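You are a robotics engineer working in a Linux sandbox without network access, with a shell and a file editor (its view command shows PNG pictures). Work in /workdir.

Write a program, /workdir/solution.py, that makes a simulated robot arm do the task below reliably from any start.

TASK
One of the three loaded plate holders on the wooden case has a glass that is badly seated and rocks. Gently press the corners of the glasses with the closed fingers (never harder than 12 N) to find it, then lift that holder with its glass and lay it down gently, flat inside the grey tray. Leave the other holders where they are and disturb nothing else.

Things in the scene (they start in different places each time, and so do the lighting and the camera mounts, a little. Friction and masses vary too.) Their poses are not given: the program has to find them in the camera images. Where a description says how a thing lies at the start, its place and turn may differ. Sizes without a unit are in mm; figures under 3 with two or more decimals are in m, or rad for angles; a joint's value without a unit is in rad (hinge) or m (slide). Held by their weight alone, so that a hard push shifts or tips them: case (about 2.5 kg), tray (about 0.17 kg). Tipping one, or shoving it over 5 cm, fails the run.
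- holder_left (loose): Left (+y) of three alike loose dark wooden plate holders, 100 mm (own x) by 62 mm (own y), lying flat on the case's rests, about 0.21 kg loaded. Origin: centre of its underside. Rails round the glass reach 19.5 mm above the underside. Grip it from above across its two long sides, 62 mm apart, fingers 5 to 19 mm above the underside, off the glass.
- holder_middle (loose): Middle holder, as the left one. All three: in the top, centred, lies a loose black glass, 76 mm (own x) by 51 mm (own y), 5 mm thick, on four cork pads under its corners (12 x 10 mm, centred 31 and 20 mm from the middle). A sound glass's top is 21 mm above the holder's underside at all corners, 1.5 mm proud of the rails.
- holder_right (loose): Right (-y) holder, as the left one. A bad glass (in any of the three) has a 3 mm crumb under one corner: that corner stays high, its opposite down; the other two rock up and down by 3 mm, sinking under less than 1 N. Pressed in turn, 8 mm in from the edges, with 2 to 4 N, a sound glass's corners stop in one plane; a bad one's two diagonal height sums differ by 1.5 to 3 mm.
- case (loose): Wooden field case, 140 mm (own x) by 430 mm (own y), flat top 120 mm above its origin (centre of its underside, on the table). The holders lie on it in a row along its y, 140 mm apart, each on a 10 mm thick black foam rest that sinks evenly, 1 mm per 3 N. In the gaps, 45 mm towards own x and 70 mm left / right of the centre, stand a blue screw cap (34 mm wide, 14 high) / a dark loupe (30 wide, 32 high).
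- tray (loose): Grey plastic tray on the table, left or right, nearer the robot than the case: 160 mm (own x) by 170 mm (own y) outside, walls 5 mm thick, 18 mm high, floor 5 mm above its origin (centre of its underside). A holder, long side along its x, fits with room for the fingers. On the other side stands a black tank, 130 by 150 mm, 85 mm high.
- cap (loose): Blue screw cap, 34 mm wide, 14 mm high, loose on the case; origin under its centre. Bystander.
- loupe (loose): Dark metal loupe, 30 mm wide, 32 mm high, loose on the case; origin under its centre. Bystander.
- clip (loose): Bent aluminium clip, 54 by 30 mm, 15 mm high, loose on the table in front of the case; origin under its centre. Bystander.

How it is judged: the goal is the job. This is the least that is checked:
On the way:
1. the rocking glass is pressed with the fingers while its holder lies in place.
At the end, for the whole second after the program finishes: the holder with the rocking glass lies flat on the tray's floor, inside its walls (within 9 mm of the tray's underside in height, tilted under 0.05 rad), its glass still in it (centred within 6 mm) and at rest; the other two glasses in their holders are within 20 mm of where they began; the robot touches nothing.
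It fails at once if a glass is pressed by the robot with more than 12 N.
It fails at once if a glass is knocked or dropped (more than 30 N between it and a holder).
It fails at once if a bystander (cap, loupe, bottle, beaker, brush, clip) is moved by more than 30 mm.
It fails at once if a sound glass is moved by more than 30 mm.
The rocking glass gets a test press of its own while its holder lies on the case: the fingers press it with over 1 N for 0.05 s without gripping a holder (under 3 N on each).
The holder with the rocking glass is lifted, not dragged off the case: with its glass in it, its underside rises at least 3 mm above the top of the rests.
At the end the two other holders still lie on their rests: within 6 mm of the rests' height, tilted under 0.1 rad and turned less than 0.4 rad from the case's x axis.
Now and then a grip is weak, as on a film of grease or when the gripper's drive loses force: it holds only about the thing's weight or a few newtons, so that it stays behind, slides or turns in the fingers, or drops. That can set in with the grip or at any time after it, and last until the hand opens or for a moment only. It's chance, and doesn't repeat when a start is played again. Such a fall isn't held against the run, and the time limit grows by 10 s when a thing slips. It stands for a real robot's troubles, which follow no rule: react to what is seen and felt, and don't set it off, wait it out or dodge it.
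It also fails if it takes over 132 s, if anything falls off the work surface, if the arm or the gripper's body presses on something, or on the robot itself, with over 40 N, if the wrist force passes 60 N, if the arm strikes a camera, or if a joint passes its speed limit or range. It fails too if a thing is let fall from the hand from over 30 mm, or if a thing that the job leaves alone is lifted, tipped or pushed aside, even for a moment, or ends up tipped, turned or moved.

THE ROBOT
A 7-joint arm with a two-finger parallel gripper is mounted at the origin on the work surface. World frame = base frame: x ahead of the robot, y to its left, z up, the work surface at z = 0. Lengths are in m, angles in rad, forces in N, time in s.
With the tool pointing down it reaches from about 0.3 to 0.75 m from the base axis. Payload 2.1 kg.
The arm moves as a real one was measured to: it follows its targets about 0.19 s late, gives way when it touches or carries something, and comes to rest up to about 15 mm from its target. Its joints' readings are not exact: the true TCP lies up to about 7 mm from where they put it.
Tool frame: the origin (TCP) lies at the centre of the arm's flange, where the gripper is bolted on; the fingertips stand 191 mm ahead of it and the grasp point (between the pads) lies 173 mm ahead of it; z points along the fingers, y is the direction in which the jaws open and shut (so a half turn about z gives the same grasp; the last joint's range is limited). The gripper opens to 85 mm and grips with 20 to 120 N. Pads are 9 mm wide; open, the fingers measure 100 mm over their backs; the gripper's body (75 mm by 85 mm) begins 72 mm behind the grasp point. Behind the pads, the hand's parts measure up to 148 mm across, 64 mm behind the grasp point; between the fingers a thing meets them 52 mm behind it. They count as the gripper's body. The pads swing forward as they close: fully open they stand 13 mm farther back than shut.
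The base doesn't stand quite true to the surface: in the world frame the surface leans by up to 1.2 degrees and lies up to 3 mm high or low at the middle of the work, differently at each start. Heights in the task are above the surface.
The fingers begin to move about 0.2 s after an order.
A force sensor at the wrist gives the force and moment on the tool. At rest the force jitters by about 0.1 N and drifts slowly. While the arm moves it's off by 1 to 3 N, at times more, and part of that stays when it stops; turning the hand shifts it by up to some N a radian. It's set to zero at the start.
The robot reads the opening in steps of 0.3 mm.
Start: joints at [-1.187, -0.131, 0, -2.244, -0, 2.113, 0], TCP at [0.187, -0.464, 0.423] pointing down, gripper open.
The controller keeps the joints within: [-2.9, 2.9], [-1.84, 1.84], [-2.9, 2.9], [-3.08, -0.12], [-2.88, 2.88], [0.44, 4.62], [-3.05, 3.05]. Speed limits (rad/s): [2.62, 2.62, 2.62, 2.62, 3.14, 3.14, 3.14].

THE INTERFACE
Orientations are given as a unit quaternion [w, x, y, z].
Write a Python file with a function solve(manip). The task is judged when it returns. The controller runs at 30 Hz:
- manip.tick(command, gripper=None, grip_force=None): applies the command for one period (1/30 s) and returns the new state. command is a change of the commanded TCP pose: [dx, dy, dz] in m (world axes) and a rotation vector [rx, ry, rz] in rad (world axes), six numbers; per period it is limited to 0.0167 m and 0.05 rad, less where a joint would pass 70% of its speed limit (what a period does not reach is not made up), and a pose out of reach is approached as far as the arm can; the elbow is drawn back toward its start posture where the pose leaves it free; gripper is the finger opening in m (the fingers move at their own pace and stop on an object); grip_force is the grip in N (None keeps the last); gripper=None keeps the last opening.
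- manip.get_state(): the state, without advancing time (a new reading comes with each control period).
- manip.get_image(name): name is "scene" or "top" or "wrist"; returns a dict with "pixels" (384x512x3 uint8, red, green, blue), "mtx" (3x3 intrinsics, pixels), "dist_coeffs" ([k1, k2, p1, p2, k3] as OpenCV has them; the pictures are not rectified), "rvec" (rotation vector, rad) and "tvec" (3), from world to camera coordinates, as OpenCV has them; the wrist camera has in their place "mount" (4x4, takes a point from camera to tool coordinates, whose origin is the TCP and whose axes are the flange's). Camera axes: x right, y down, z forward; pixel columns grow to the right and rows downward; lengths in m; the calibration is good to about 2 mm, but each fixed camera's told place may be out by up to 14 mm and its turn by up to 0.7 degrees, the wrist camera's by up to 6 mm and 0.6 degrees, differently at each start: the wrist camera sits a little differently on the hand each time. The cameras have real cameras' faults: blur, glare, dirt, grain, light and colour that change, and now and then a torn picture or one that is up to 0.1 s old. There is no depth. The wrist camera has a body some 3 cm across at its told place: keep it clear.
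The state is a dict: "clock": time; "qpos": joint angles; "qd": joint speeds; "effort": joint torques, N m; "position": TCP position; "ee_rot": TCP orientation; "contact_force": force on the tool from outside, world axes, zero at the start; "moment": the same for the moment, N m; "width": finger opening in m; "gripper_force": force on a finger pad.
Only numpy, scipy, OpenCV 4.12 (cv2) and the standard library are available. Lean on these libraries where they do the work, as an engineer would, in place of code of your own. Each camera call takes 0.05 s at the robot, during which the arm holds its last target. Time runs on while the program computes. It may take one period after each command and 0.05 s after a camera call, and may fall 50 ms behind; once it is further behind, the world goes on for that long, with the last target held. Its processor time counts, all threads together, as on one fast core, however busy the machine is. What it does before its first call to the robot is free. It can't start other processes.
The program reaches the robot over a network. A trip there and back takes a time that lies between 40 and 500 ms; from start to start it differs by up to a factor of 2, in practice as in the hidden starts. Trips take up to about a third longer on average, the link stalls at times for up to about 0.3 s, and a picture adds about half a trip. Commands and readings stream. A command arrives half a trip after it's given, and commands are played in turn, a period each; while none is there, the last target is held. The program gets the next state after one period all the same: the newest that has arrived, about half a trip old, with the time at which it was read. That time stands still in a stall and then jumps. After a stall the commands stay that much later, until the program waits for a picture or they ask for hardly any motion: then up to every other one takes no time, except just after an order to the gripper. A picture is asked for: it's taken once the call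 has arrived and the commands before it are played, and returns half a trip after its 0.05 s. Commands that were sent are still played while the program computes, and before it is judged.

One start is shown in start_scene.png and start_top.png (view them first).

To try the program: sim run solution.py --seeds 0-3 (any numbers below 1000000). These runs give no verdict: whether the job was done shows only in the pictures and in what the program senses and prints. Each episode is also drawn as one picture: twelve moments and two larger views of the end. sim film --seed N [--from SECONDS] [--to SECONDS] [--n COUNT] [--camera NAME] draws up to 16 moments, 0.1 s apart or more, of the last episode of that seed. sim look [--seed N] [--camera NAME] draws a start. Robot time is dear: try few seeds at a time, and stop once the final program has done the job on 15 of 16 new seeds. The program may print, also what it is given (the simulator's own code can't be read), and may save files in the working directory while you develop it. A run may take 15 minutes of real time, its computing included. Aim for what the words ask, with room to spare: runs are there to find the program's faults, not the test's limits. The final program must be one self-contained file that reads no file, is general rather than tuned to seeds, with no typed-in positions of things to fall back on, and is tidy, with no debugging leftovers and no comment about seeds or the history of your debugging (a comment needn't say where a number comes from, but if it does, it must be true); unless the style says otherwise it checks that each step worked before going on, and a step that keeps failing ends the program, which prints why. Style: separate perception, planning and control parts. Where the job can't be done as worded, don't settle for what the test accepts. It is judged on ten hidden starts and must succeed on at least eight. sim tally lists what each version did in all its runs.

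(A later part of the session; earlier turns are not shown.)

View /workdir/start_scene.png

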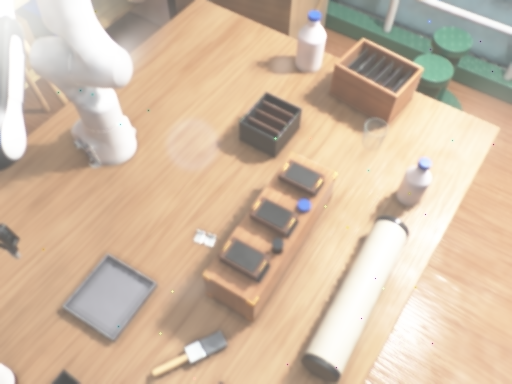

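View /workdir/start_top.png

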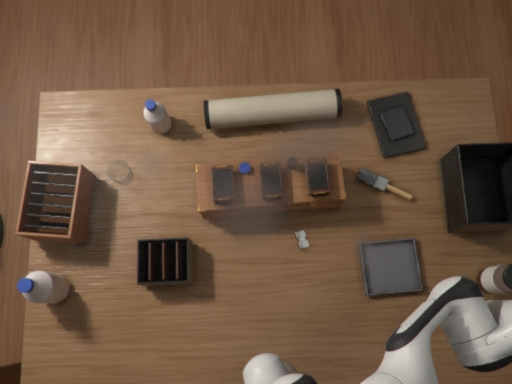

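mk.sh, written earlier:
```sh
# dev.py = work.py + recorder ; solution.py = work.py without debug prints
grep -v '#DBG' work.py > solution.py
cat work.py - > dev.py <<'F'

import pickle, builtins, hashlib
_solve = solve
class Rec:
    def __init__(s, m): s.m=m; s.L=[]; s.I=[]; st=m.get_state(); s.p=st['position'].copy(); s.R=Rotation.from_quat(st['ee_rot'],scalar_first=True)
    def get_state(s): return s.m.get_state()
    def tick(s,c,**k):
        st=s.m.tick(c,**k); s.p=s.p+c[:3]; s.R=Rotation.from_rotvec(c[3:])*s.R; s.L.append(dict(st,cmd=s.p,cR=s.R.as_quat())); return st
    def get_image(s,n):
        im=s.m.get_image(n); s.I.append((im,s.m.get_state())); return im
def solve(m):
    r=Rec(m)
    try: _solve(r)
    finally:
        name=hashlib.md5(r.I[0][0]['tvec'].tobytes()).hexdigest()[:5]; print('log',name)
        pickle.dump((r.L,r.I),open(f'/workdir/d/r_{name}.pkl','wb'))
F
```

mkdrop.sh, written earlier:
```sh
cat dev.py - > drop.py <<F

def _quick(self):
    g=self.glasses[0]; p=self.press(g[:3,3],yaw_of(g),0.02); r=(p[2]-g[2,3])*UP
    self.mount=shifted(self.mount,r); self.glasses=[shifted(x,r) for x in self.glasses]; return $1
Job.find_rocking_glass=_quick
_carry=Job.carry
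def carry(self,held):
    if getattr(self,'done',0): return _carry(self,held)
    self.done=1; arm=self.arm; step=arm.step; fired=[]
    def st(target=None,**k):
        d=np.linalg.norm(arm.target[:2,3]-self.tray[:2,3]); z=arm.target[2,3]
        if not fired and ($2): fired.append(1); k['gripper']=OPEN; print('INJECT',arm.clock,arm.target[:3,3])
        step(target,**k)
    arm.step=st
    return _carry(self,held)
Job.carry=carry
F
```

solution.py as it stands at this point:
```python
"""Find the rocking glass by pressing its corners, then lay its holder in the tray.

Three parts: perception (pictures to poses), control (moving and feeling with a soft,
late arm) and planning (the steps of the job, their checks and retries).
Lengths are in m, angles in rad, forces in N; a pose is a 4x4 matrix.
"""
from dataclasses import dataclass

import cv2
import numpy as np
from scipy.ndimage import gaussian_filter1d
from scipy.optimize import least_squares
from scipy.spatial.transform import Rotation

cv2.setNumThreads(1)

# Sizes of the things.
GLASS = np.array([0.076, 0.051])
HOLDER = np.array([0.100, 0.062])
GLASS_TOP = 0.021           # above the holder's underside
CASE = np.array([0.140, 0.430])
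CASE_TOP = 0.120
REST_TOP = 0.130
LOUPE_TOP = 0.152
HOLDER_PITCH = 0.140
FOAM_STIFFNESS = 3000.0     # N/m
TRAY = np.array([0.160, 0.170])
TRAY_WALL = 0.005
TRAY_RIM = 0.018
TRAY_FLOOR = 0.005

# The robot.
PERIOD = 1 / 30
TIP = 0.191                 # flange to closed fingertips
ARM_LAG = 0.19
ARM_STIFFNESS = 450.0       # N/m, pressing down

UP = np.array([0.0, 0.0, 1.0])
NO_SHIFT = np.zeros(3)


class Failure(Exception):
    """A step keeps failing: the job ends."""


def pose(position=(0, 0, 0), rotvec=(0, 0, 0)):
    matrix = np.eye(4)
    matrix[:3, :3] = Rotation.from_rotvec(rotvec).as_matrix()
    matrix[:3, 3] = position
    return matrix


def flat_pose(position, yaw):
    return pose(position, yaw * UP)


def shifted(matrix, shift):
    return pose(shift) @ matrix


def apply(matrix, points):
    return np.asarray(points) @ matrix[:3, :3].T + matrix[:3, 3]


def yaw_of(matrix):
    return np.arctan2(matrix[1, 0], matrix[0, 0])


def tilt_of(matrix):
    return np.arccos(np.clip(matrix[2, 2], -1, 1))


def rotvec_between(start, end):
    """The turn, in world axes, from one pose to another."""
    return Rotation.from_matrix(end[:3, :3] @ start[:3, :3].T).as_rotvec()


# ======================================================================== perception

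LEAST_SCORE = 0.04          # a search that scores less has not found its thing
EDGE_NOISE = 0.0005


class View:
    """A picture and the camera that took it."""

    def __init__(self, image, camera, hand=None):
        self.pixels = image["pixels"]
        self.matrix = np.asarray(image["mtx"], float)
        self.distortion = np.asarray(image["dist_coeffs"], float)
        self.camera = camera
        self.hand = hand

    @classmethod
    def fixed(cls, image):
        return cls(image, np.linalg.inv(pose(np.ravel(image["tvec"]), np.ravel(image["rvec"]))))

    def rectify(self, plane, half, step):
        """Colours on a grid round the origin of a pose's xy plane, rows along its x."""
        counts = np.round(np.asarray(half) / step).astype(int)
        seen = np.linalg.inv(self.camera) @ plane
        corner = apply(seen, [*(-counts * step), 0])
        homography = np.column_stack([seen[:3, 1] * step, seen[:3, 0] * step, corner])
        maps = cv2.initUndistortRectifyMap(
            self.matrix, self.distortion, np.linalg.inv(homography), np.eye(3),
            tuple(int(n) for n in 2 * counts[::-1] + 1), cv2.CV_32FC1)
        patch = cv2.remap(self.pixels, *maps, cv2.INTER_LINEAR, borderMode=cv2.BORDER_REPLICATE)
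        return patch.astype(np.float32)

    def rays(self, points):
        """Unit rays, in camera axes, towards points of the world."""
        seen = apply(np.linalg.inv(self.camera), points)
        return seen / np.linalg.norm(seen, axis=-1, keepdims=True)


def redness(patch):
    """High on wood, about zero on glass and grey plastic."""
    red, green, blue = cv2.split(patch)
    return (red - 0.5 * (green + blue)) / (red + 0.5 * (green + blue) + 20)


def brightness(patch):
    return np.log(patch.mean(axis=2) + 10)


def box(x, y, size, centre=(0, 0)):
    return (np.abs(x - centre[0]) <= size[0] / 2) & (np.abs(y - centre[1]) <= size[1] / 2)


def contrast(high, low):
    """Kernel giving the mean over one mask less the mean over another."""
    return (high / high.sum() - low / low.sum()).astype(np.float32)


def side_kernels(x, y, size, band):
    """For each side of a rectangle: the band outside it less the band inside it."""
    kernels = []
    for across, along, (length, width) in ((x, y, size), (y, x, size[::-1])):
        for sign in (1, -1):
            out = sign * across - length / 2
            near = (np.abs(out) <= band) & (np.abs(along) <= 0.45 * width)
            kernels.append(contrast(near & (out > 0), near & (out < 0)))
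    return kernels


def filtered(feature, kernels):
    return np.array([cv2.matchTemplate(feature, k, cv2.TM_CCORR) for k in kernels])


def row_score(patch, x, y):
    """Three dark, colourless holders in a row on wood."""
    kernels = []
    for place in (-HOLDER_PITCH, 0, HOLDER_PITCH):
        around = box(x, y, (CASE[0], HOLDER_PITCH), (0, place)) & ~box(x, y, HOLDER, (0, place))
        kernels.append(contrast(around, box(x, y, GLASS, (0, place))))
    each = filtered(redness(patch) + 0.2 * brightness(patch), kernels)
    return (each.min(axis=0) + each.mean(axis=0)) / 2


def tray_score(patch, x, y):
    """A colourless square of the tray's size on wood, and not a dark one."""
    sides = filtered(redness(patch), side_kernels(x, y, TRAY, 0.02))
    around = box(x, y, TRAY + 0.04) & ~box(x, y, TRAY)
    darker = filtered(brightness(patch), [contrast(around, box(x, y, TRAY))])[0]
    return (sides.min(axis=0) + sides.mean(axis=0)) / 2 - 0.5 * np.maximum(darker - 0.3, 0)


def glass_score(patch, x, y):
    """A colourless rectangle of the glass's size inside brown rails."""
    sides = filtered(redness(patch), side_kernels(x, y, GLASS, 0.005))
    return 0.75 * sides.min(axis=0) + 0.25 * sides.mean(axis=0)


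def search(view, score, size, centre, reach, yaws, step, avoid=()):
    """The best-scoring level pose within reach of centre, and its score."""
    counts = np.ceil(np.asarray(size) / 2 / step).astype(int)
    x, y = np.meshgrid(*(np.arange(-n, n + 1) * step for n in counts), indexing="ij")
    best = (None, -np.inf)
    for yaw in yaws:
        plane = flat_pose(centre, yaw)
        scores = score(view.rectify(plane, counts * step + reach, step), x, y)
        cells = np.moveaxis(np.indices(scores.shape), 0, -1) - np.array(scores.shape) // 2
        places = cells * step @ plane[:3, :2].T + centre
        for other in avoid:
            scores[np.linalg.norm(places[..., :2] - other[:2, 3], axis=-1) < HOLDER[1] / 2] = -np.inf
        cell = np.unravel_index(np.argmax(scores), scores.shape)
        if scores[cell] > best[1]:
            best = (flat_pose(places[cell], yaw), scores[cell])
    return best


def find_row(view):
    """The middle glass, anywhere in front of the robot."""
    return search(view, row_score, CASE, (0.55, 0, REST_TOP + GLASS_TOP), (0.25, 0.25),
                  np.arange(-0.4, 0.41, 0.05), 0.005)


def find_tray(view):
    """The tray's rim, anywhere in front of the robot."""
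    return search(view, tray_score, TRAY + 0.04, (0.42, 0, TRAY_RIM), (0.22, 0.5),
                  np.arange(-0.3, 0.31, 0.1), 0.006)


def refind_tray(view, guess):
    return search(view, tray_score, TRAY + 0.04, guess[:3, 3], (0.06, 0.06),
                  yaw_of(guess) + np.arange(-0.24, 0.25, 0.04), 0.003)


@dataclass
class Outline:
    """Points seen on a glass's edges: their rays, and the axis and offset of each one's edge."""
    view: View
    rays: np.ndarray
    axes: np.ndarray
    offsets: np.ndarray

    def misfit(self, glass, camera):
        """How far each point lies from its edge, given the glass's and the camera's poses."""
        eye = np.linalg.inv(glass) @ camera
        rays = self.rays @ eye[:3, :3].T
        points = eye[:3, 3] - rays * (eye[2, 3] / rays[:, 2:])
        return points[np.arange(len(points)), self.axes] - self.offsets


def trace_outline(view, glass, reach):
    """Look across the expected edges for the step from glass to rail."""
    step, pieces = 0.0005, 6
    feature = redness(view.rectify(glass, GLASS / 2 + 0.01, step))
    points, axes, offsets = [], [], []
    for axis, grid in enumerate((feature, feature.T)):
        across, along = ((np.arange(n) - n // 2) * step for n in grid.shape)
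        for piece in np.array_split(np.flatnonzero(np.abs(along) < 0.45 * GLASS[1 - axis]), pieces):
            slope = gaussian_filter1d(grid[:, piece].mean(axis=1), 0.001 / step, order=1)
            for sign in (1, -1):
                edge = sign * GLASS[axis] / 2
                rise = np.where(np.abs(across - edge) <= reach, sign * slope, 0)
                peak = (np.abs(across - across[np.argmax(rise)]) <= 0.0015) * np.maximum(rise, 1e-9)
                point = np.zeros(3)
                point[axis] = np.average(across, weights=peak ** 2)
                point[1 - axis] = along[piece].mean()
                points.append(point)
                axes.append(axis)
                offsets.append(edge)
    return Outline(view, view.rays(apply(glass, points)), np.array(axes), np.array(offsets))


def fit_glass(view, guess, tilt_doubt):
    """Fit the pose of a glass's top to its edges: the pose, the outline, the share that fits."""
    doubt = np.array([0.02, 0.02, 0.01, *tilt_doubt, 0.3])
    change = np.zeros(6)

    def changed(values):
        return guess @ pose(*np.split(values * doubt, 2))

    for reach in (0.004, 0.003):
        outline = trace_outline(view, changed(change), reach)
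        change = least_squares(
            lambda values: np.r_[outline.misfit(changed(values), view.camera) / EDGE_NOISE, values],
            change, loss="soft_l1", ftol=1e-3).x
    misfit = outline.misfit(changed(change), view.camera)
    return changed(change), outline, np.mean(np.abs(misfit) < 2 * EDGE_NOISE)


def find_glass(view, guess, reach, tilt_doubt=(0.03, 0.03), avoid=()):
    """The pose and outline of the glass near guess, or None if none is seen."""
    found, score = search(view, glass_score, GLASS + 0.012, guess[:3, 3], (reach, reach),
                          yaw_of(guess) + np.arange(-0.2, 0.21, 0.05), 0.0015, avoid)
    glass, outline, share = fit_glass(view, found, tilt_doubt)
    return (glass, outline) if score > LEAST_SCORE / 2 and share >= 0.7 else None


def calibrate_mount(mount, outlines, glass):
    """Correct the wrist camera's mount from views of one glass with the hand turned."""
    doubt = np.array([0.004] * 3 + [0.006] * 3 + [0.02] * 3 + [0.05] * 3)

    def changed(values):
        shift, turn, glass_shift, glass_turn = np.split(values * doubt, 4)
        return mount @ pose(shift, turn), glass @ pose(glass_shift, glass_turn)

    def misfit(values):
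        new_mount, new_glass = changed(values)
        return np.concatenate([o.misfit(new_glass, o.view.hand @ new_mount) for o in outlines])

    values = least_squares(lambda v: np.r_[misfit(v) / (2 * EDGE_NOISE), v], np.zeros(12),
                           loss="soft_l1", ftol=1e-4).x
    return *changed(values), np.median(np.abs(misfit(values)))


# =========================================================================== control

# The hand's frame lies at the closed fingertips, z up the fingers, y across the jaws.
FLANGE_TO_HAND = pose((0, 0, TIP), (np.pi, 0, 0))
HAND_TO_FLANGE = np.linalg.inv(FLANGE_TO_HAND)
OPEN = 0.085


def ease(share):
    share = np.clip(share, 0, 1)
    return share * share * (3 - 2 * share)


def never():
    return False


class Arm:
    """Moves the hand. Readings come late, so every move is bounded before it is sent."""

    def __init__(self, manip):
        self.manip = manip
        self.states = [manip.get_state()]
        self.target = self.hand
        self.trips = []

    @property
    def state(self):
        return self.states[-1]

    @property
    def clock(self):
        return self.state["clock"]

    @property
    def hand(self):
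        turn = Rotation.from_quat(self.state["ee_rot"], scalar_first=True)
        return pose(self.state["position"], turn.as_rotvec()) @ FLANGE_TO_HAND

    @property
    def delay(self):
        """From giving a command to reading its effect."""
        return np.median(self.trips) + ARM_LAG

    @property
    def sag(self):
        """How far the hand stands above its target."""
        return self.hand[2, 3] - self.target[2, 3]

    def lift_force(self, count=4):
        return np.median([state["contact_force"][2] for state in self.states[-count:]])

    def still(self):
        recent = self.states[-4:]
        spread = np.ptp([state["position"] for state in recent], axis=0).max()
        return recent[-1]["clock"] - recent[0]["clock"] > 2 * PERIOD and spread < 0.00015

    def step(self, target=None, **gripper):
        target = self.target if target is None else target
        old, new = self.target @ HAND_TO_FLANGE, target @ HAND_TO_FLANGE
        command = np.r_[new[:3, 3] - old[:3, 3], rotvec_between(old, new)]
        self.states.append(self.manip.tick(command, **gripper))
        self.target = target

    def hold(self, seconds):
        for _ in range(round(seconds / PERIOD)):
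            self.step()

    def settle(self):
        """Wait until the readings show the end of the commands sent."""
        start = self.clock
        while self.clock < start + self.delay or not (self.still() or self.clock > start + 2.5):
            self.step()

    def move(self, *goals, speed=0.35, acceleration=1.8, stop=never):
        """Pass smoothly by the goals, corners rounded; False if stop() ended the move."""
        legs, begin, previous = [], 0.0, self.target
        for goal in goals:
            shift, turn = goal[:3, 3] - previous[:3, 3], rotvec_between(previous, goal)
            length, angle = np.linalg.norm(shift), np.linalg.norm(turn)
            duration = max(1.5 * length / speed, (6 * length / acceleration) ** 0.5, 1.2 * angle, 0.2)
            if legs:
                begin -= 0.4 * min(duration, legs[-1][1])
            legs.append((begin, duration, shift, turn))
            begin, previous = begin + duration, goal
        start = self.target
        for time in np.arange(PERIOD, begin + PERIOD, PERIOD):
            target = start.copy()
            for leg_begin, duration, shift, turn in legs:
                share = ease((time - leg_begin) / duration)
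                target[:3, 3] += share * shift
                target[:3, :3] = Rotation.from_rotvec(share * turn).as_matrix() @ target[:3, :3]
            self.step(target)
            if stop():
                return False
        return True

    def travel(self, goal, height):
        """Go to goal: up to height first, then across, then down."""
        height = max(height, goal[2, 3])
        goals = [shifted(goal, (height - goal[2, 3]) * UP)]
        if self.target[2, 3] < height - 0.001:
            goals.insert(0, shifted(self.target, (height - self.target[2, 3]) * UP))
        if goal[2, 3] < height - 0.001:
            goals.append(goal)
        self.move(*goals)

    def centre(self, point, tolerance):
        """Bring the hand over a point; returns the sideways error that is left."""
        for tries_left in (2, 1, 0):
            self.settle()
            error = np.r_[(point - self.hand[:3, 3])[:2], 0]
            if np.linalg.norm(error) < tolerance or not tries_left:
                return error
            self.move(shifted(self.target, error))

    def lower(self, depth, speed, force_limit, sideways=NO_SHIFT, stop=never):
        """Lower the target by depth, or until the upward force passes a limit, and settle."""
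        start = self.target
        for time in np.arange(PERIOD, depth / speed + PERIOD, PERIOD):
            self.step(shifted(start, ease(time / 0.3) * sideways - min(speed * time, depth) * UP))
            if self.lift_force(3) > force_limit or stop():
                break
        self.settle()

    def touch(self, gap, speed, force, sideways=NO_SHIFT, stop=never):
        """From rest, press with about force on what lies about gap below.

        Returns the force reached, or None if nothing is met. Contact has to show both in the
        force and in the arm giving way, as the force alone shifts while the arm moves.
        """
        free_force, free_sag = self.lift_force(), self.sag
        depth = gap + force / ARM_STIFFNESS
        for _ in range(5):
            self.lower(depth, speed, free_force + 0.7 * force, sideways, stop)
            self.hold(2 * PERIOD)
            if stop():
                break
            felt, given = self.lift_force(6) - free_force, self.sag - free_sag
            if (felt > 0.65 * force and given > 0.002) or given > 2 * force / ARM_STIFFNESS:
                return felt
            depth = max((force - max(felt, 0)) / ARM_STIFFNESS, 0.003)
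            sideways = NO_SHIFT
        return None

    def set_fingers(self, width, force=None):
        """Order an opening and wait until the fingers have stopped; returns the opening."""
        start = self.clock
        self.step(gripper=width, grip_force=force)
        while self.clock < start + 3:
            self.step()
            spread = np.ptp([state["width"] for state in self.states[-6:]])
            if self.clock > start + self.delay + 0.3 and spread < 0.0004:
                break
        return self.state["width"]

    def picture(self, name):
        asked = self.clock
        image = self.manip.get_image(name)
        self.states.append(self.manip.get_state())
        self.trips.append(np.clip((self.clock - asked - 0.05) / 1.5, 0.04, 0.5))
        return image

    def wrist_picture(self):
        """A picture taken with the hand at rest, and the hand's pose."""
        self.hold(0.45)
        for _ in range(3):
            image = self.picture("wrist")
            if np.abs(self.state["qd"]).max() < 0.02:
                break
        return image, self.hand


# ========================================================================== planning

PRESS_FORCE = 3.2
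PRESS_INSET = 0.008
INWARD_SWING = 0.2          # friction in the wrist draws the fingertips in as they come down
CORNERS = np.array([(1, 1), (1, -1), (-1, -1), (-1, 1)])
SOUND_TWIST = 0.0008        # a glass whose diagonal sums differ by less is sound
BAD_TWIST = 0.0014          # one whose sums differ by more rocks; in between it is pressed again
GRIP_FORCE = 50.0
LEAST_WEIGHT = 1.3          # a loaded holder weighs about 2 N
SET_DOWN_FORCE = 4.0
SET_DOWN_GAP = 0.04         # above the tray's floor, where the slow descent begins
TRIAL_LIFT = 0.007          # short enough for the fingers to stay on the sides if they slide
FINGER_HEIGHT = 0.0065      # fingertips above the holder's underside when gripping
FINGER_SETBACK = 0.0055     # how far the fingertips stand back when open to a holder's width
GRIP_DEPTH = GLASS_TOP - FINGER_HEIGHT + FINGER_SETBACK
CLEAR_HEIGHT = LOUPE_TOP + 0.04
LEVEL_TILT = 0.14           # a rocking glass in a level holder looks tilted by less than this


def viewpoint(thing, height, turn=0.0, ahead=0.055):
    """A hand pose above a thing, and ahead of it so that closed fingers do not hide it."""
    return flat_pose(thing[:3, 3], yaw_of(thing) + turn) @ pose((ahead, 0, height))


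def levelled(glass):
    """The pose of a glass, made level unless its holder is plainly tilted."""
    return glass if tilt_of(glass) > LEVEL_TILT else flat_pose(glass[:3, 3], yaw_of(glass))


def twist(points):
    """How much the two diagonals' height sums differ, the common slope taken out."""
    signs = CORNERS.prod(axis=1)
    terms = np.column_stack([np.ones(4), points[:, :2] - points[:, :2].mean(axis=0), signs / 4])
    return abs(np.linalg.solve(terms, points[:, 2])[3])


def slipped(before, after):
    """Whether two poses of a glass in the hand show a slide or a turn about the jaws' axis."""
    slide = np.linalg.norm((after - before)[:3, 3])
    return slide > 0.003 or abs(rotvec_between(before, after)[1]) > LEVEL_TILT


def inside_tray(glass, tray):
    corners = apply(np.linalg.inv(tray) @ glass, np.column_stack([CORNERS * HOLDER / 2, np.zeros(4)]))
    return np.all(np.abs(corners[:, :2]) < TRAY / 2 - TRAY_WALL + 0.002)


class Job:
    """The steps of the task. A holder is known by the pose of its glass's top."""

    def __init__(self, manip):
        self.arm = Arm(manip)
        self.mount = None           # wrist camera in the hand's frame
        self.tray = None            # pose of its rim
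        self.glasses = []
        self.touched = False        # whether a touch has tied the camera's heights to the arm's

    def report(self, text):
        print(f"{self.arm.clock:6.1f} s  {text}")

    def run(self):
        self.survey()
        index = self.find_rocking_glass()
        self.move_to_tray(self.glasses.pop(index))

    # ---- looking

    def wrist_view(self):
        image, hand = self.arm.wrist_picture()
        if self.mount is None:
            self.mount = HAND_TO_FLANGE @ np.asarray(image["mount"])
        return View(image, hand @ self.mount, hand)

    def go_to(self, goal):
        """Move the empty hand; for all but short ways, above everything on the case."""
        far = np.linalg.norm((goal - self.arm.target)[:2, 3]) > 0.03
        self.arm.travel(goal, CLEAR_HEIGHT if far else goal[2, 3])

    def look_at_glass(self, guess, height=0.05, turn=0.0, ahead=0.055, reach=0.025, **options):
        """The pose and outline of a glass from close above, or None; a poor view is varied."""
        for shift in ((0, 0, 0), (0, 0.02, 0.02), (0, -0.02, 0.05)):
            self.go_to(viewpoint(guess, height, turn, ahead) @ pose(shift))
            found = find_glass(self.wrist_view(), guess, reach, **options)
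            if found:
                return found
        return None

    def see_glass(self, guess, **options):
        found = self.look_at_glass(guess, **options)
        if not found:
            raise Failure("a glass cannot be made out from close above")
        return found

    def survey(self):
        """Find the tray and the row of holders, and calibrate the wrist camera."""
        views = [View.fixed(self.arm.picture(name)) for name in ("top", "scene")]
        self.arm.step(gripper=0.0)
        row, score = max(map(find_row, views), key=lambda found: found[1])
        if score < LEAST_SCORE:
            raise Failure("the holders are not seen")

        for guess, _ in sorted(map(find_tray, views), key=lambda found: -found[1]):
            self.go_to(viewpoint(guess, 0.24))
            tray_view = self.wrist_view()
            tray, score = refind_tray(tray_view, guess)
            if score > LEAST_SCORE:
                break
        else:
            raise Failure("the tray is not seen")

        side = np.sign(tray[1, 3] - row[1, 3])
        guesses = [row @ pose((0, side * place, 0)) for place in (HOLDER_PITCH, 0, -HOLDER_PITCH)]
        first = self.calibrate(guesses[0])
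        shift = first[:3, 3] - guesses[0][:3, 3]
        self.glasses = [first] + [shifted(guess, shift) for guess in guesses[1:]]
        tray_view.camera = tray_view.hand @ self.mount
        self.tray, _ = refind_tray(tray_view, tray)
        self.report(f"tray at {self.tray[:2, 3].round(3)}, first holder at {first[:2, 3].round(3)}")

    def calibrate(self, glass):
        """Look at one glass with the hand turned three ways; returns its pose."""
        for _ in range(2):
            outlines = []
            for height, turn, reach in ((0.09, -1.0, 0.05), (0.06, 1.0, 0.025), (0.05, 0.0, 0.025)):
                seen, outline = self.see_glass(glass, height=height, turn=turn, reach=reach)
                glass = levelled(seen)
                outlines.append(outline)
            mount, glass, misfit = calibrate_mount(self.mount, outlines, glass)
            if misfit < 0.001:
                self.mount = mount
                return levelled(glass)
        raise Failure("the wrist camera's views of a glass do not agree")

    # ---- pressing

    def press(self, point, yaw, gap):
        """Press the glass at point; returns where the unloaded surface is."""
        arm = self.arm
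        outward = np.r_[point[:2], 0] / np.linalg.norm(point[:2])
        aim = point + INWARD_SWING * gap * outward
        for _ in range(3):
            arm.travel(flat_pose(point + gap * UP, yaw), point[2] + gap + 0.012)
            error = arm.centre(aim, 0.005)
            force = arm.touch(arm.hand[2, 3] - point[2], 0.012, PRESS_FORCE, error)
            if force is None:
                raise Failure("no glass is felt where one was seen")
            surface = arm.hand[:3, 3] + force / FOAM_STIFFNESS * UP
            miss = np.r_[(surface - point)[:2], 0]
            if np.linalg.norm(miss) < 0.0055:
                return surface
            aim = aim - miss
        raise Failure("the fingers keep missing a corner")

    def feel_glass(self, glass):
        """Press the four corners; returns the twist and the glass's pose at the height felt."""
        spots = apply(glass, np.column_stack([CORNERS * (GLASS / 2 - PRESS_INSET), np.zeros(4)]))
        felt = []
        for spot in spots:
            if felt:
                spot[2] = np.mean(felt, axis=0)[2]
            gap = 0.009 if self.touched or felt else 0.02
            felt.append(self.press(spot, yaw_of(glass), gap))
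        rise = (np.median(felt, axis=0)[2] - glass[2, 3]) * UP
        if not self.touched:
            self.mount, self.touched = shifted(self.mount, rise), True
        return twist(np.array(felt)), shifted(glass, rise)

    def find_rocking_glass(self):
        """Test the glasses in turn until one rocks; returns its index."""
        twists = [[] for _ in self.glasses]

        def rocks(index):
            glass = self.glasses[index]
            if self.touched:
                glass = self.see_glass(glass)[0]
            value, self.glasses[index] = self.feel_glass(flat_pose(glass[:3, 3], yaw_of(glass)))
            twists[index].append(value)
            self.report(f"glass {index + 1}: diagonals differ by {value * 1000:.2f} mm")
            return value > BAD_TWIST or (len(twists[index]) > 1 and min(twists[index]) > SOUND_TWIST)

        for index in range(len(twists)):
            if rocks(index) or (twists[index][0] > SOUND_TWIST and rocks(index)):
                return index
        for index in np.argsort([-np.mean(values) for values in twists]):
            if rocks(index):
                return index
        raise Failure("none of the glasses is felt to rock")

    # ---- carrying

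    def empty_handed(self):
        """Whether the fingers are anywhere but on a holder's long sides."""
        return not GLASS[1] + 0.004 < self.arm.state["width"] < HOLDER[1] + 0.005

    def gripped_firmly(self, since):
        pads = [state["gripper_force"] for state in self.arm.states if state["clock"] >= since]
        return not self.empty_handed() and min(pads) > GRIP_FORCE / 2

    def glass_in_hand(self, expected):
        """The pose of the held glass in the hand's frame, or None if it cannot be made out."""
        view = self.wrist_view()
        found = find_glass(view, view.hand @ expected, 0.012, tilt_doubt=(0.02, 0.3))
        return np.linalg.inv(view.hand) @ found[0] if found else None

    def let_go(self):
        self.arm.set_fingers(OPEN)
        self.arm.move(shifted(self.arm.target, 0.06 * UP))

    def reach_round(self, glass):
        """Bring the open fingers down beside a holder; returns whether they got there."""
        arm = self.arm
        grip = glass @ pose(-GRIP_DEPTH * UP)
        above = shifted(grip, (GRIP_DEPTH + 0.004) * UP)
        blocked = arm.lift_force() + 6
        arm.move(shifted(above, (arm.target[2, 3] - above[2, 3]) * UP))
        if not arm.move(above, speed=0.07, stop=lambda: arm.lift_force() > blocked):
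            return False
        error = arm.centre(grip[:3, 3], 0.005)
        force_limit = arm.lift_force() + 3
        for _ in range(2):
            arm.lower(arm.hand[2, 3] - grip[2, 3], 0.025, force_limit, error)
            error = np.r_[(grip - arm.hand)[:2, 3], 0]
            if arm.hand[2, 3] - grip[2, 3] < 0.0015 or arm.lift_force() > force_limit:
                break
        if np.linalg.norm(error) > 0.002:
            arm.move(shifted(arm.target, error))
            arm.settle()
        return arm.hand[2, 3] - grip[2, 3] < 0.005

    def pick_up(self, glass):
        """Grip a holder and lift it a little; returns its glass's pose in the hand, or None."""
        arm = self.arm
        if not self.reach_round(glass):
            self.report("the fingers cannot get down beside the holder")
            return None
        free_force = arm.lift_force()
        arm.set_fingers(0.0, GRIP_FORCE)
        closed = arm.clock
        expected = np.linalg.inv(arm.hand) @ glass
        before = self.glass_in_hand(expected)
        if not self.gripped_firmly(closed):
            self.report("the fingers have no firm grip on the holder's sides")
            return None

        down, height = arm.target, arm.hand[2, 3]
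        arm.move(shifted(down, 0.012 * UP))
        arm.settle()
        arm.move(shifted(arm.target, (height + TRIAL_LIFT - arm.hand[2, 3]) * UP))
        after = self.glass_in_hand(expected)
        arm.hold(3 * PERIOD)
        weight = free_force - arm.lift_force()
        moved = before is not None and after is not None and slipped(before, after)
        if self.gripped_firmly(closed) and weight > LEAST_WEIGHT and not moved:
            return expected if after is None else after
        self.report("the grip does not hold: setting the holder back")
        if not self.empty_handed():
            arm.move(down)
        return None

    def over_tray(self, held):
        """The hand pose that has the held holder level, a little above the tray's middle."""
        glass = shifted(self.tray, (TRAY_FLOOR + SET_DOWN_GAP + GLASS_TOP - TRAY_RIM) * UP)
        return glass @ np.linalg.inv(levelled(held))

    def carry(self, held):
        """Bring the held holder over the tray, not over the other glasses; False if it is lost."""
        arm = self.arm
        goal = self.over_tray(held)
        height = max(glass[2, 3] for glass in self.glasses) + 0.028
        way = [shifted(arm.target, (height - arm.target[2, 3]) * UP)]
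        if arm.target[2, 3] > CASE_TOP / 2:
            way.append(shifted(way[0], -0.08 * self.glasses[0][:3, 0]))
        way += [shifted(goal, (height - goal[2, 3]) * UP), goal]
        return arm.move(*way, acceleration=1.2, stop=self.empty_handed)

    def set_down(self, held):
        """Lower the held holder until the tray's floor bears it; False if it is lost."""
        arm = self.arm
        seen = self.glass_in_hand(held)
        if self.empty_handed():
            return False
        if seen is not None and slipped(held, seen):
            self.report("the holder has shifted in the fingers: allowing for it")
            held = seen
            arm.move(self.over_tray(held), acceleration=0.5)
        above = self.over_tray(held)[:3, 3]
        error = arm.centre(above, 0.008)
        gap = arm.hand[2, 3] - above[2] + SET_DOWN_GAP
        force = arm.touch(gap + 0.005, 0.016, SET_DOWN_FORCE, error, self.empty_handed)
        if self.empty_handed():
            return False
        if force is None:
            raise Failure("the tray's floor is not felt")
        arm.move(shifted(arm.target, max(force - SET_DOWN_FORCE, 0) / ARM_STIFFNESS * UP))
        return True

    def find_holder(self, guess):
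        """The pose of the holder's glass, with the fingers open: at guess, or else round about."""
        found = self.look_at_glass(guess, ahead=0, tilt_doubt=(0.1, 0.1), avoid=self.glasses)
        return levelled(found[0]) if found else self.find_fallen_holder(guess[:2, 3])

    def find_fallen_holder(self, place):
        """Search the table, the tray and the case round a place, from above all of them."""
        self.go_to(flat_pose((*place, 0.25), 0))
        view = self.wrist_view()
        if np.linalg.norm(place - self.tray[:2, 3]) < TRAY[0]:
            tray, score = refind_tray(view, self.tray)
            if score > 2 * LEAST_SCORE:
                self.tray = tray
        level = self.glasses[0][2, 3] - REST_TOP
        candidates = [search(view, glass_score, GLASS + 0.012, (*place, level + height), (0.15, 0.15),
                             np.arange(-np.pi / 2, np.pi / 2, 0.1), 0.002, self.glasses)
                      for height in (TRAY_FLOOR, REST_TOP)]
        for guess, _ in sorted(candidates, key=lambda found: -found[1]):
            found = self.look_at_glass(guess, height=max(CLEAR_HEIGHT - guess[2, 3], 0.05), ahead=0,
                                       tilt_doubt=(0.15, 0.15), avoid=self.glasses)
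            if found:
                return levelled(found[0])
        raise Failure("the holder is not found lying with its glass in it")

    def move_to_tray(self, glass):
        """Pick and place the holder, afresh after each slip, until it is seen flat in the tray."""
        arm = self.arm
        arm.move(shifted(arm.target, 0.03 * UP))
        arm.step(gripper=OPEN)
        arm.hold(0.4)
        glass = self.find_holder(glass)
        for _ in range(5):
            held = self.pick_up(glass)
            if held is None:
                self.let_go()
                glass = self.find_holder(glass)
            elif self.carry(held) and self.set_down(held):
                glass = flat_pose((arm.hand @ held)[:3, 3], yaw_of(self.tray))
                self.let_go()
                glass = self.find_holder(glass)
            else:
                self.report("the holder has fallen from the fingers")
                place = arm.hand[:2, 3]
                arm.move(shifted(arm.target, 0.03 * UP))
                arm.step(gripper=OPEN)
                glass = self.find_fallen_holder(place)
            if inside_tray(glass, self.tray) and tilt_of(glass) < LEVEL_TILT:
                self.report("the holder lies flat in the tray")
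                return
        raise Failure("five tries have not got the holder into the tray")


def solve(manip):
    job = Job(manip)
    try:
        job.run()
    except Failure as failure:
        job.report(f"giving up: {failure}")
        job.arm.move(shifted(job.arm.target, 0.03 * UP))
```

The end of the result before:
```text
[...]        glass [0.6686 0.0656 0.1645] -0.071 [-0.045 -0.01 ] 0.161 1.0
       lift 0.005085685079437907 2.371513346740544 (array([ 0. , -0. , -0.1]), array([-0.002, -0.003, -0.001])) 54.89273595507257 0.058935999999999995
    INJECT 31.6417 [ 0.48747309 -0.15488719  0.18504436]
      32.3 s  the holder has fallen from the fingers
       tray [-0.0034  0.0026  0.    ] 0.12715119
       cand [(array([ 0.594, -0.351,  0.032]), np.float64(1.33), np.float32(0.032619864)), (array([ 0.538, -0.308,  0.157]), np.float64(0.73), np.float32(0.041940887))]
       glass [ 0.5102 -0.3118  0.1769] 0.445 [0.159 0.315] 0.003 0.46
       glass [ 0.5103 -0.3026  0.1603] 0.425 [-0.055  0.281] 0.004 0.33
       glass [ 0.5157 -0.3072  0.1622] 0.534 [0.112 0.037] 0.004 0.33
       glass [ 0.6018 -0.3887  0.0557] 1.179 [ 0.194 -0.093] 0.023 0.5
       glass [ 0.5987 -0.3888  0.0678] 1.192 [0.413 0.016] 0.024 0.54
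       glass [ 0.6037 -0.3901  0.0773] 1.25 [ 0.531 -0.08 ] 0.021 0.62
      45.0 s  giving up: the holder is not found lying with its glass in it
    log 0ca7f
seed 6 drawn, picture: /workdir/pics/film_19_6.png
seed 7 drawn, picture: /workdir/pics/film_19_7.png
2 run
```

```bash
cd /workdir; python3 -c "
import pickle,cv2,numpy as np
o=[]
for n in ('049b6','14862','9ff94','0ca7f'):
    L,I=pickle.load(open(f'd/r_{n}.pkl','rb'))
    t=[l['clock'] for l in L if l['gripper_force']>20][-1]
    o.append([im['pixels'][...,::-1] for im,s in I if s['clock']>t][0])
cv2.imwrite('d/m2.png',np.vstack([np.hstack(o[:2]),np.hstack(o[2:])]))"; sim film --seed 6 --from 31.7 --to 33.2 --n 16
```

View /workdir/d/m2.png

```text
picture: /workdir/pics/part_0_6.png
```

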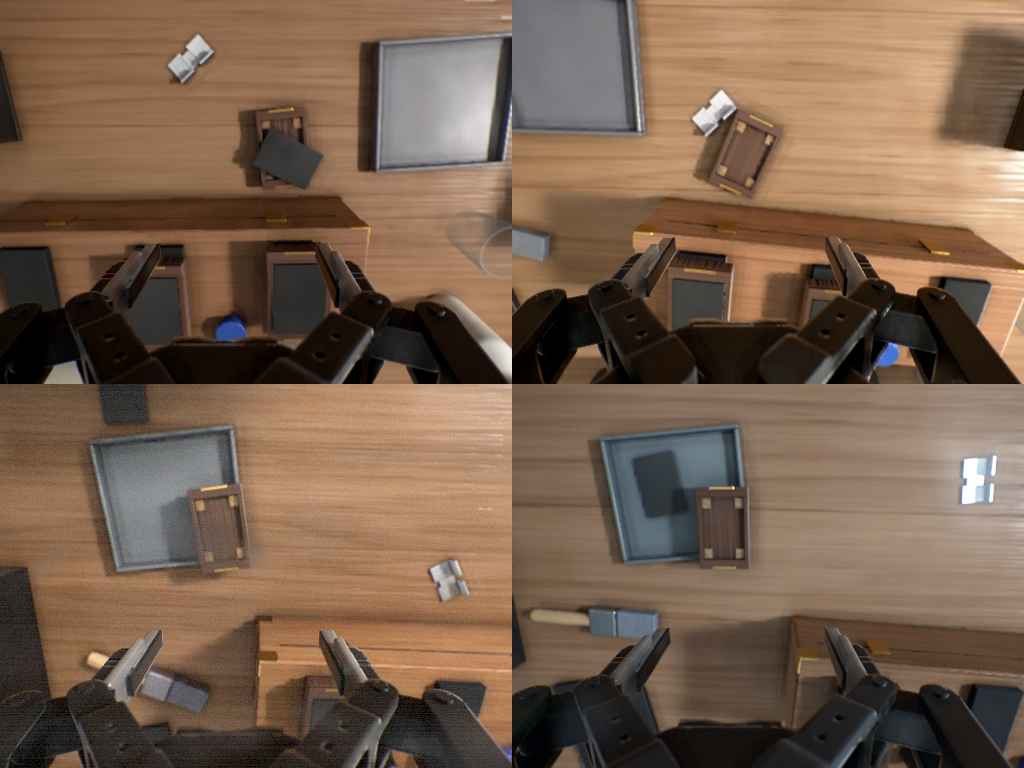

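```bash
cd /workdir; python3 - <<'E'
s=open('work.py').read()
def rep(a,b):
    global s
    assert s.count(a)==1,a
    s=s.replace(a,b)
def between(a,b,new):
    global s
    i=s.index(a);j=s.index(b,i);s=s[:i]+new+s[j:]
rep("< HOLDER[1] / 2] = -np.inf","< GLASS[1]] = -np.inf")
rep("def calibrate_mount(",'''def seated_score(view, glass):
    """How plainly a holder's two brass strips show where they belong, beyond the glass's ends."""
    step = 0.001
    red, green, blue = cv2.split(view.rectify(glass, (0.052, 0.012), step))
    yellow = ((red + green - 2 * blue) / (red + green + 2 * blue + 40)).mean(axis=1)
    along = (np.arange(len(yellow)) - len(yellow) // 2) * step
    return min(yellow[end > 0.044].max() - yellow[(end > 0.039) & (end < 0.044)].min()
               for end in (along, -along))


def calibrate_mount(''')
open('work.py','w').write(s)
E
cat > t2.py <<'E'
import pickle,glob,builtins
import work; from work import *
work.print=lambda *a,**k:None
P=[]
for f in sorted(glob.glob('d/r_*.pkl')):
    L,I=pickle.load(open(f,'rb'));out=[]
    for im,s in I[2:]:
        if s['width']<.08 or s['clock']<20: continue
        H=pose(s['position'],Rotation.from_quat(s['ee_rot'],scalar_first=True).as_rotvec());v=View(im,H@im['mount'],H);h=H@FLANGE_TO_HAND
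        for z in(.03,.155):
            if h[2,3]<z+.02 or (z<.1 and .18<h[2,3]<.24 and 0): continue
            r=find_glass(v,flat_pose([*h[:2,3],z],yaw_of(h)),.02)
            if r:
                out.append(round(float(seated_score(v,r[0])),2));P.append(v.rectify(r[0],(.06,.04),.001).astype(np.uint8)[...,::-1])
    print(f,out)
while len(P)%12:P.append(P[0]*0)
cv2.imwrite('d/m2.png',cv2.resize(np.vstack([np.hstack(P[i:i+12]) for i in range(0,len(P),12)]),None,fx=1.5,fy=1.5))
E
python3 t2.py
```

View /workdir/d/m2.png

```text
d/r_03f1f.pkl [0.13, 0.11]
d/r_049b6.pkl [0.15, 0.02, 0.01, 0.01, 0.01, 0.01]
d/r_0ca7f.pkl [0.15]
d/r_14862.pkl [0.0, 0.14, 0.09]
d/r_2b682.pkl [0.15, 0.14]
d/r_43688.pkl []
d/r_47d38.pkl [0.16, 0.16, 0.15]
d/r_4883e.pkl []
d/r_57ca7.pkl [0.0, 0.17, 0.12]
d/r_9b53f.pkl [0.12, 0.1]
d/r_9ff94.pkl [0.16]
d/r_bb748.pkl [0.18, 0.16]
```

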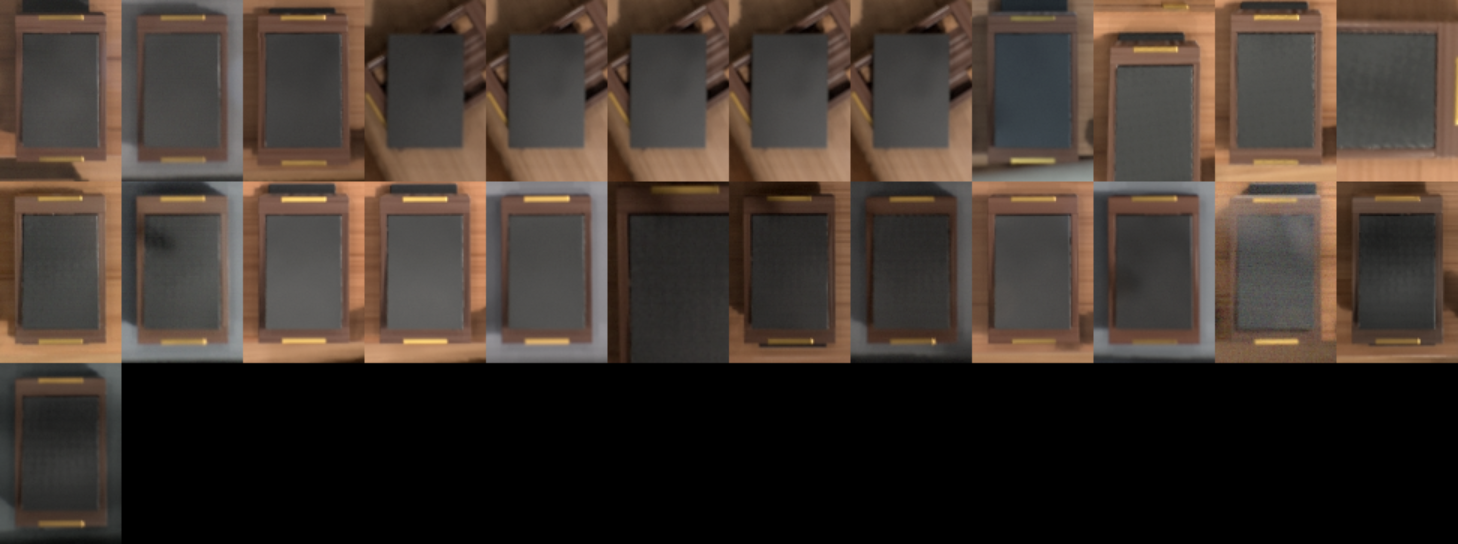

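```bash
cd /workdir; python3 - <<'E'
s=open('work.py').read()
def rep(a,b):
    global s
    assert s.count(a)==1,a
    s=s.replace(a,b)
rep("""            found = find_glass(self.wrist_view(), guess, reach, **options)
            if found:
                return found
""","""            view = self.wrist_view()
            found = find_glass(view, guess, reach, **options)
            if found: print('   seated', seated_score(view, found[0]))  #DBG
            if found and seated_score(view, found[0]) > LEAST_SCORE:
                return found
""")
rep('"""The pose and outline of a glass from close above, or None; a poor view is varied."""','"""The pose and outline of a glass lying in its holder, or None; a poor view is varied."""')
rep("ARM_LAG = 0.19\n","HAND_BODY = np.array([0.085, 0.148])\nARM_LAG = 0.19\n")
rep("def inside_tray(",'''def room_to_grip(glass, case):
    """Whether the hand can get down to a holder without meeting the case."""
    def footprint(thing, size):
        return tuple(thing[:2, 3] * 1000), tuple(size * 1000), np.degrees(yaw_of(thing))

    overlap, _ = cv2.rotatedRectangleIntersection(footprint(glass, HAND_BODY), footprint(case, CASE + 0.01))
    return glass[2, 3] > CASE_TOP or overlap == cv2.INTERSECT_NONE


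def inside_tray(''')
rep("        self.glasses = []\n","        self.case = None            # pose of the middle of its row of glasses\n        self.glasses = []\n")
rep("        tray_view.camera =","        self.case = shifted(row, shift)\n        tray_view.camera =")
rep("-0.08 * self.glasses[0][:3, 0]","-0.08 * self.case[:3, 0]")
rep("""        if not self.reach_round(glass):""","""        if not room_to_grip(glass, self.case):
            raise Failure("the holder lies too close to the case for the hand")
        if not self.reach_round(glass):""")
rep("speed=0.07, stop","speed=0.055, stop")
open('work.py','w').write(s)
E
sh mk.sh
F='-e tray.\[ -e calib -e press'
echo "== release over the rest"; sh mkdrop.sh 1 "z>0.146"; sim run drop.py --seeds 7 | grep -v $F | cut -c1-200
echo "== release at the tray, beside and onto its rim"
sh mkdrop.sh 1 "z<0.034"; cat >> drop.py <<'E'
_over=Job.over_tray
def over(self,held):
    g=_over(self,held)
    if getattr(self,'n',0): return g
    self.n=1
    return shifted(g,(0,0,-0.016))@(pose((0.01,0.07,0),(0,0,.3)) if self.tray[1,3]<0 else pose((-0.15,0,0),(0,0,.7)))
Job.over_tray=over
E
sim run drop.py --seeds 3-4 | grep -v $F | cut -c1-200
```

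```text
== release over the rest
seed 7: ran (66.68 s, 0.3 s of it while the program computed)
  peaks (forces smoothed over 0.04 s; joint_speed as a share of its limit): {'wrist_N': 4.69, 'joint_speed': 0.54}
  printed:
       glass [ 0.6503 -0.0735  0.1569] -0.064 [0.003 0.008] 0.144 1.0
       seated 0.12167117
       glass [ 0.6519 -0.07    0.1574] -0.062 [ 0.012 -0.011] 0.146 1.0
       seated 0.14024451
       glass [ 0.6517 -0.0717  0.1572] -0.065 [0.016 0.001] 0.165 1.0
       seated 0.13081273
      13.8 s  tray at [ 0.425 -0.295], first holder at [ 0.65  -0.071]
       glass [0.667  0.068  0.1617] -0.065 [-0.031 -0.025] 0.141 1.0
       seated 0.14894363
       grip [ 0.1 -0.8  0.5] 0.34238138848034616
       glass [0.6668 0.0663 0.1596] -0.069 [-0.033 -0.008] 0.163 1.0
       glass [0.6687 0.0658 0.165 ] -0.07 [-0.044 -0.008] 0.161 1.0
       lift 0.005420115334116599 2.1726709693097224 (array([ 0.,  0., -0.]), array([-0.   , -0.002, -0.   ])) 54.486479483311996 0.058935999999999995
    INJECT 30.0417 [0.66758747 0.06799141 0.15726226]
      30.7 s  the holder has fallen from the fingers
       cand [(array([0.757, 0.174, 0.032]), np.float64(-1.47), np.float32(0.03763055)), (array([0.673, 0.067, 0.157]), np.float64(-0.07), np.float32(0.12538059))]
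       glass [0.6706 0.066  0.1617] -0.068 [-0.017 -0.016] 0.148 1.0
       seated 0.14440086
       grip [ 0.1 -0.7  0.3] -0.033943886389394606
       glass [0.6704 0.0647 0.1593] -0.071 [-0.038 -0.011] 0.16 1.0
       glass [0.6721 0.0648 0.1647] -0.067 [-0.047 -0.017] 0.16 1.0
       lift 0.005214115667364516 2.3085790436387077 (array([-0.1, -0. ,  0.3]), array([ 0.004, -0.001,  0.004])) 57.845240231836215 0.058935999999999995
      42.2 s  the grip does not hold: setting the holder back
       glass [0.6702 0.0648 0.1624] -0.068 [-0.006 -0.02 ] 0.135 1.0
       seated 0.14705497
       grip [-0.   0.   0.1] -0.3465172006007591
       glass [0.6701 0.0643 0.1595] -0.066 [-0.034 -0.011] 0.169 1.0
       glass [0.672  0.0645 0.165 ] -0.066 [-0.045 -0.011] 0.167 1.0
       lift 0.005542754546230683 2.173026180323319 (array([ 0. , -0. , -0.1]), array([-0.001, -0.003,  0.   ])) 54.744789787509944 0.058935999999999995
       glass [ 0.4231 -0.2925  0.0591] 0.092 [-0.023 -0.023] 0.135 1.0
       held (array([ 0.2,  0. , -0. ]), array([-0.003, -0.001, -0.001]))
       down [0.00119805 0.00286509 0.0009187 ] 0.007889303608930823 5.851770917050676
       glass [ 0.4267 -0.2922  0.0273] 0.097 [-0.008 -0.017] 0.136 1.0
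       seated 0.14305279
      65.2 s  the holder lies flat in the tray
    log 0ca7f
seed 7 drawn, picture: /workdir/pics/film_20_7.png
1 run
== release at the tray, beside and onto its rim
seed 3: ran (69.02 s, 0.33 s of it while the program computed)
  peaks (forces smoothed over 0.04 s; joint_speed as a share of its limit): {'wrist_N': 12.62, 'joint_speed': 0.36}
  printed:
       glass [0.652  0.138  0.1584] 0.001 [-0.004 -0.001] 0.13 1.0
       seated 0.14873275
       glass [0.6506 0.14   0.1586] 0.005 [ 0.004 -0.009] 0.136 1.0
       seated 0.15865986
       glass [0.6513 0.1397 0.1584] 0.001 [0.008 0.003] 0.156 1.0
       seated 0.1413244
      14.0 s  tray at [0.472 0.334], first holder at [0.651 0.139]
       glass [ 0.6651 -0.0049  0.1599] 0.013 [ 0.026 -0.003] 0.15 1.0
       seated 0.15803805
       grip [-0.   1.   0.3] 0.21587665916842802
       glass [ 0.6652 -0.004   0.1566] 0.006 [-0.005  0.002] 0.156 1.0
       glass [ 0.6671 -0.0034  0.1623] 0.006 [-0.01  -0.001] 0.158 1.0
       lift 0.005548596258618227 2.05399387175703 (array([-0.1, -0. ,  0.2]), array([0.002, 0.004, 0.001])) 55.06197534377861 0.058935999999999995
    INJECT 31.9917 [0.32234461 0.32182641 0.03380721]
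       glass [0.3181 0.3137 0.0288] 0.672 [-0.187 -0.136] 0.035 0.79
      33.3 s  the holder has fallen from the fingers
       cand [(array([0.318, 0.313, 0.033]), np.float64(0.63), np.float32(0.16853815)), (array([0.428, 0.226, 0.158]), np.float64(-0.97), np.float32(0.029295389))]
       glass [0.3184 0.312  0.032 ] 0.655 [-0.001  0.104] 0.142 1.0
       seated 0.11530207
       grip [-0.6 -0.5 -0.5] -0.01975604064972636
       glass [0.323  0.3155 0.0219] 0.72 [-0.05   0.012] 0.112 0.96
      46.4 s  the fingers have no firm grip on the holder's sides
       glass [0.323  0.3146 0.0245] 0.713 [-0.045  0.051] 0.125 1.0
       seated 0.1259353
       grip [0.5 0.7 0.7] -0.05512726888016806
       glass [0.3257 0.3121 0.025 ] 0.716 [-0.02   0.048] 0.134 1.0
       glass [0.3287 0.3156 0.0324] 0.702 [-0.031  0.068] 0.131 0.96
       lift 0.005992708165374838 1.9134275483321816 (array([-0.6,  0.4,  1.5]), array([-0.024,  0.017, -0.014])) 55.67094151167112 0.058657999999999995
       glass [0.4731 0.3262 0.053 ] 0.114 [-0.039  0.04 ] 0.033 0.88
       held (array([ 2. ,  0.4, -5.9]), array([ 0.056, -0.072,  0.038]))
      60.4 s  the holder has shifted in the fingers: allowing for it
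       down [-0.00210489  0.00029446  0.0041629 ] 0.007362900294557474 4.763632253099701
       glass [0.4693 0.3305 0.0324] 0.038 [0.014 0.072] 0.045 1.0
       seated 0.12056258
      67.5 s  the holder lies flat in the tray
    log 049b6
seed 4: ran (55.76 s, 0.43 s of it while the program computed)
  peaks (forces smoothed over 0.04 s; joint_speed as a share of its limit): {'wrist_N': 10.58, 'joint_speed': 0.55}
  printed:
       glass [ 0.6107 -0.0441  0.1513] -0.092 [0.03  0.006] 0.131 1.0
       seated 0.1799954
       glass [ 0.6099 -0.0429  0.1527] -0.088 [ 0.064 -0.014] 0.131 1.0
       seated 0.18477717
       glass [ 0.6103 -0.0427  0.1525] -0.092 [ 0.079 -0.003] 0.128 1.0
       seated 0.17004344
      12.5 s  tray at [ 0.369 -0.228], first holder at [ 0.61  -0.044]
       glass [0.6289 0.0933 0.157 ] -0.093 [0.047 0.014] 0.138 1.0
       seated 0.14665216
       grip [ 0.1 -0.7  0.2] -0.29345067698635185
       glass [0.6286 0.0922 0.1543] -0.096 [0.028 0.002] 0.136 1.0
       glass [0.6303 0.0917 0.1592] -0.095 [0.016 0.002] 0.139 1.0
       lift 0.0050294175975155175 2.205470410119733 (array([ 0. ,  0. , -0.1]), array([ 0.   , -0.003,  0.001])) 54.081534103934246 0.059213999999999996
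    INJECT 29.225 [ 0.38003158 -0.15723939  0.03343123]
       glass [ 0.3737 -0.1643  0.041 ] 0.225 [ 0.007 -0.167] 0.073 1.0
      30.6 s  the holder has fallen from the fingers
       cand [(array([ 0.375, -0.166,  0.032]), np.float64(0.23), np.float32(0.122566134)), (array([ 0.529, -0.013,  0.157]), np.float64(-1.57), np.float32(0.044449873))]
       glass [ 0.3732 -0.1657  0.0432] 0.233 [ 0.033 -0.156] 0.112 1.0
       seated 0.15487744
       grip [-0.3  0.4 -0.5] -0.062285621144515524
       glass [ 0.3734 -0.1672  0.0423] 0.229 [ 0.033 -0.16 ] 0.107 1.0
       glass [ 0.3777 -0.1687  0.0487] 0.231 [ 0.009 -0.159] 0.107 1.0
       lift 0.0064953051390699845 2.2118962703092993 (array([-0. , -0. , -0.2]), array([ 0.003, -0.012,  0.002])) 54.609863074344595 0.059491999999999996
       glass [ 0.3666 -0.224   0.0606] 0.009 [-0.021 -0.032] 0.121 1.0
       held (array([ 0.2, -0.2, -0.5]), array([ 0.006, -0.005,  0.004]))
       down [0.00127509 0.00160724 0.01026529] 0.007065286970602325 6.80518766476432
       glass [ 0.3715 -0.2268  0.0354] 0.005 [0.053 0.009] 0.11 1.0
       seated 0.15560679
      54.3 s  the holder lies flat in the tray
    log 14862
seed 3 drawn, picture: /workdir/pics/film_22_3.png
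seed 4 drawn, picture: /workdir/pics/film_22_4.png
2 run
```

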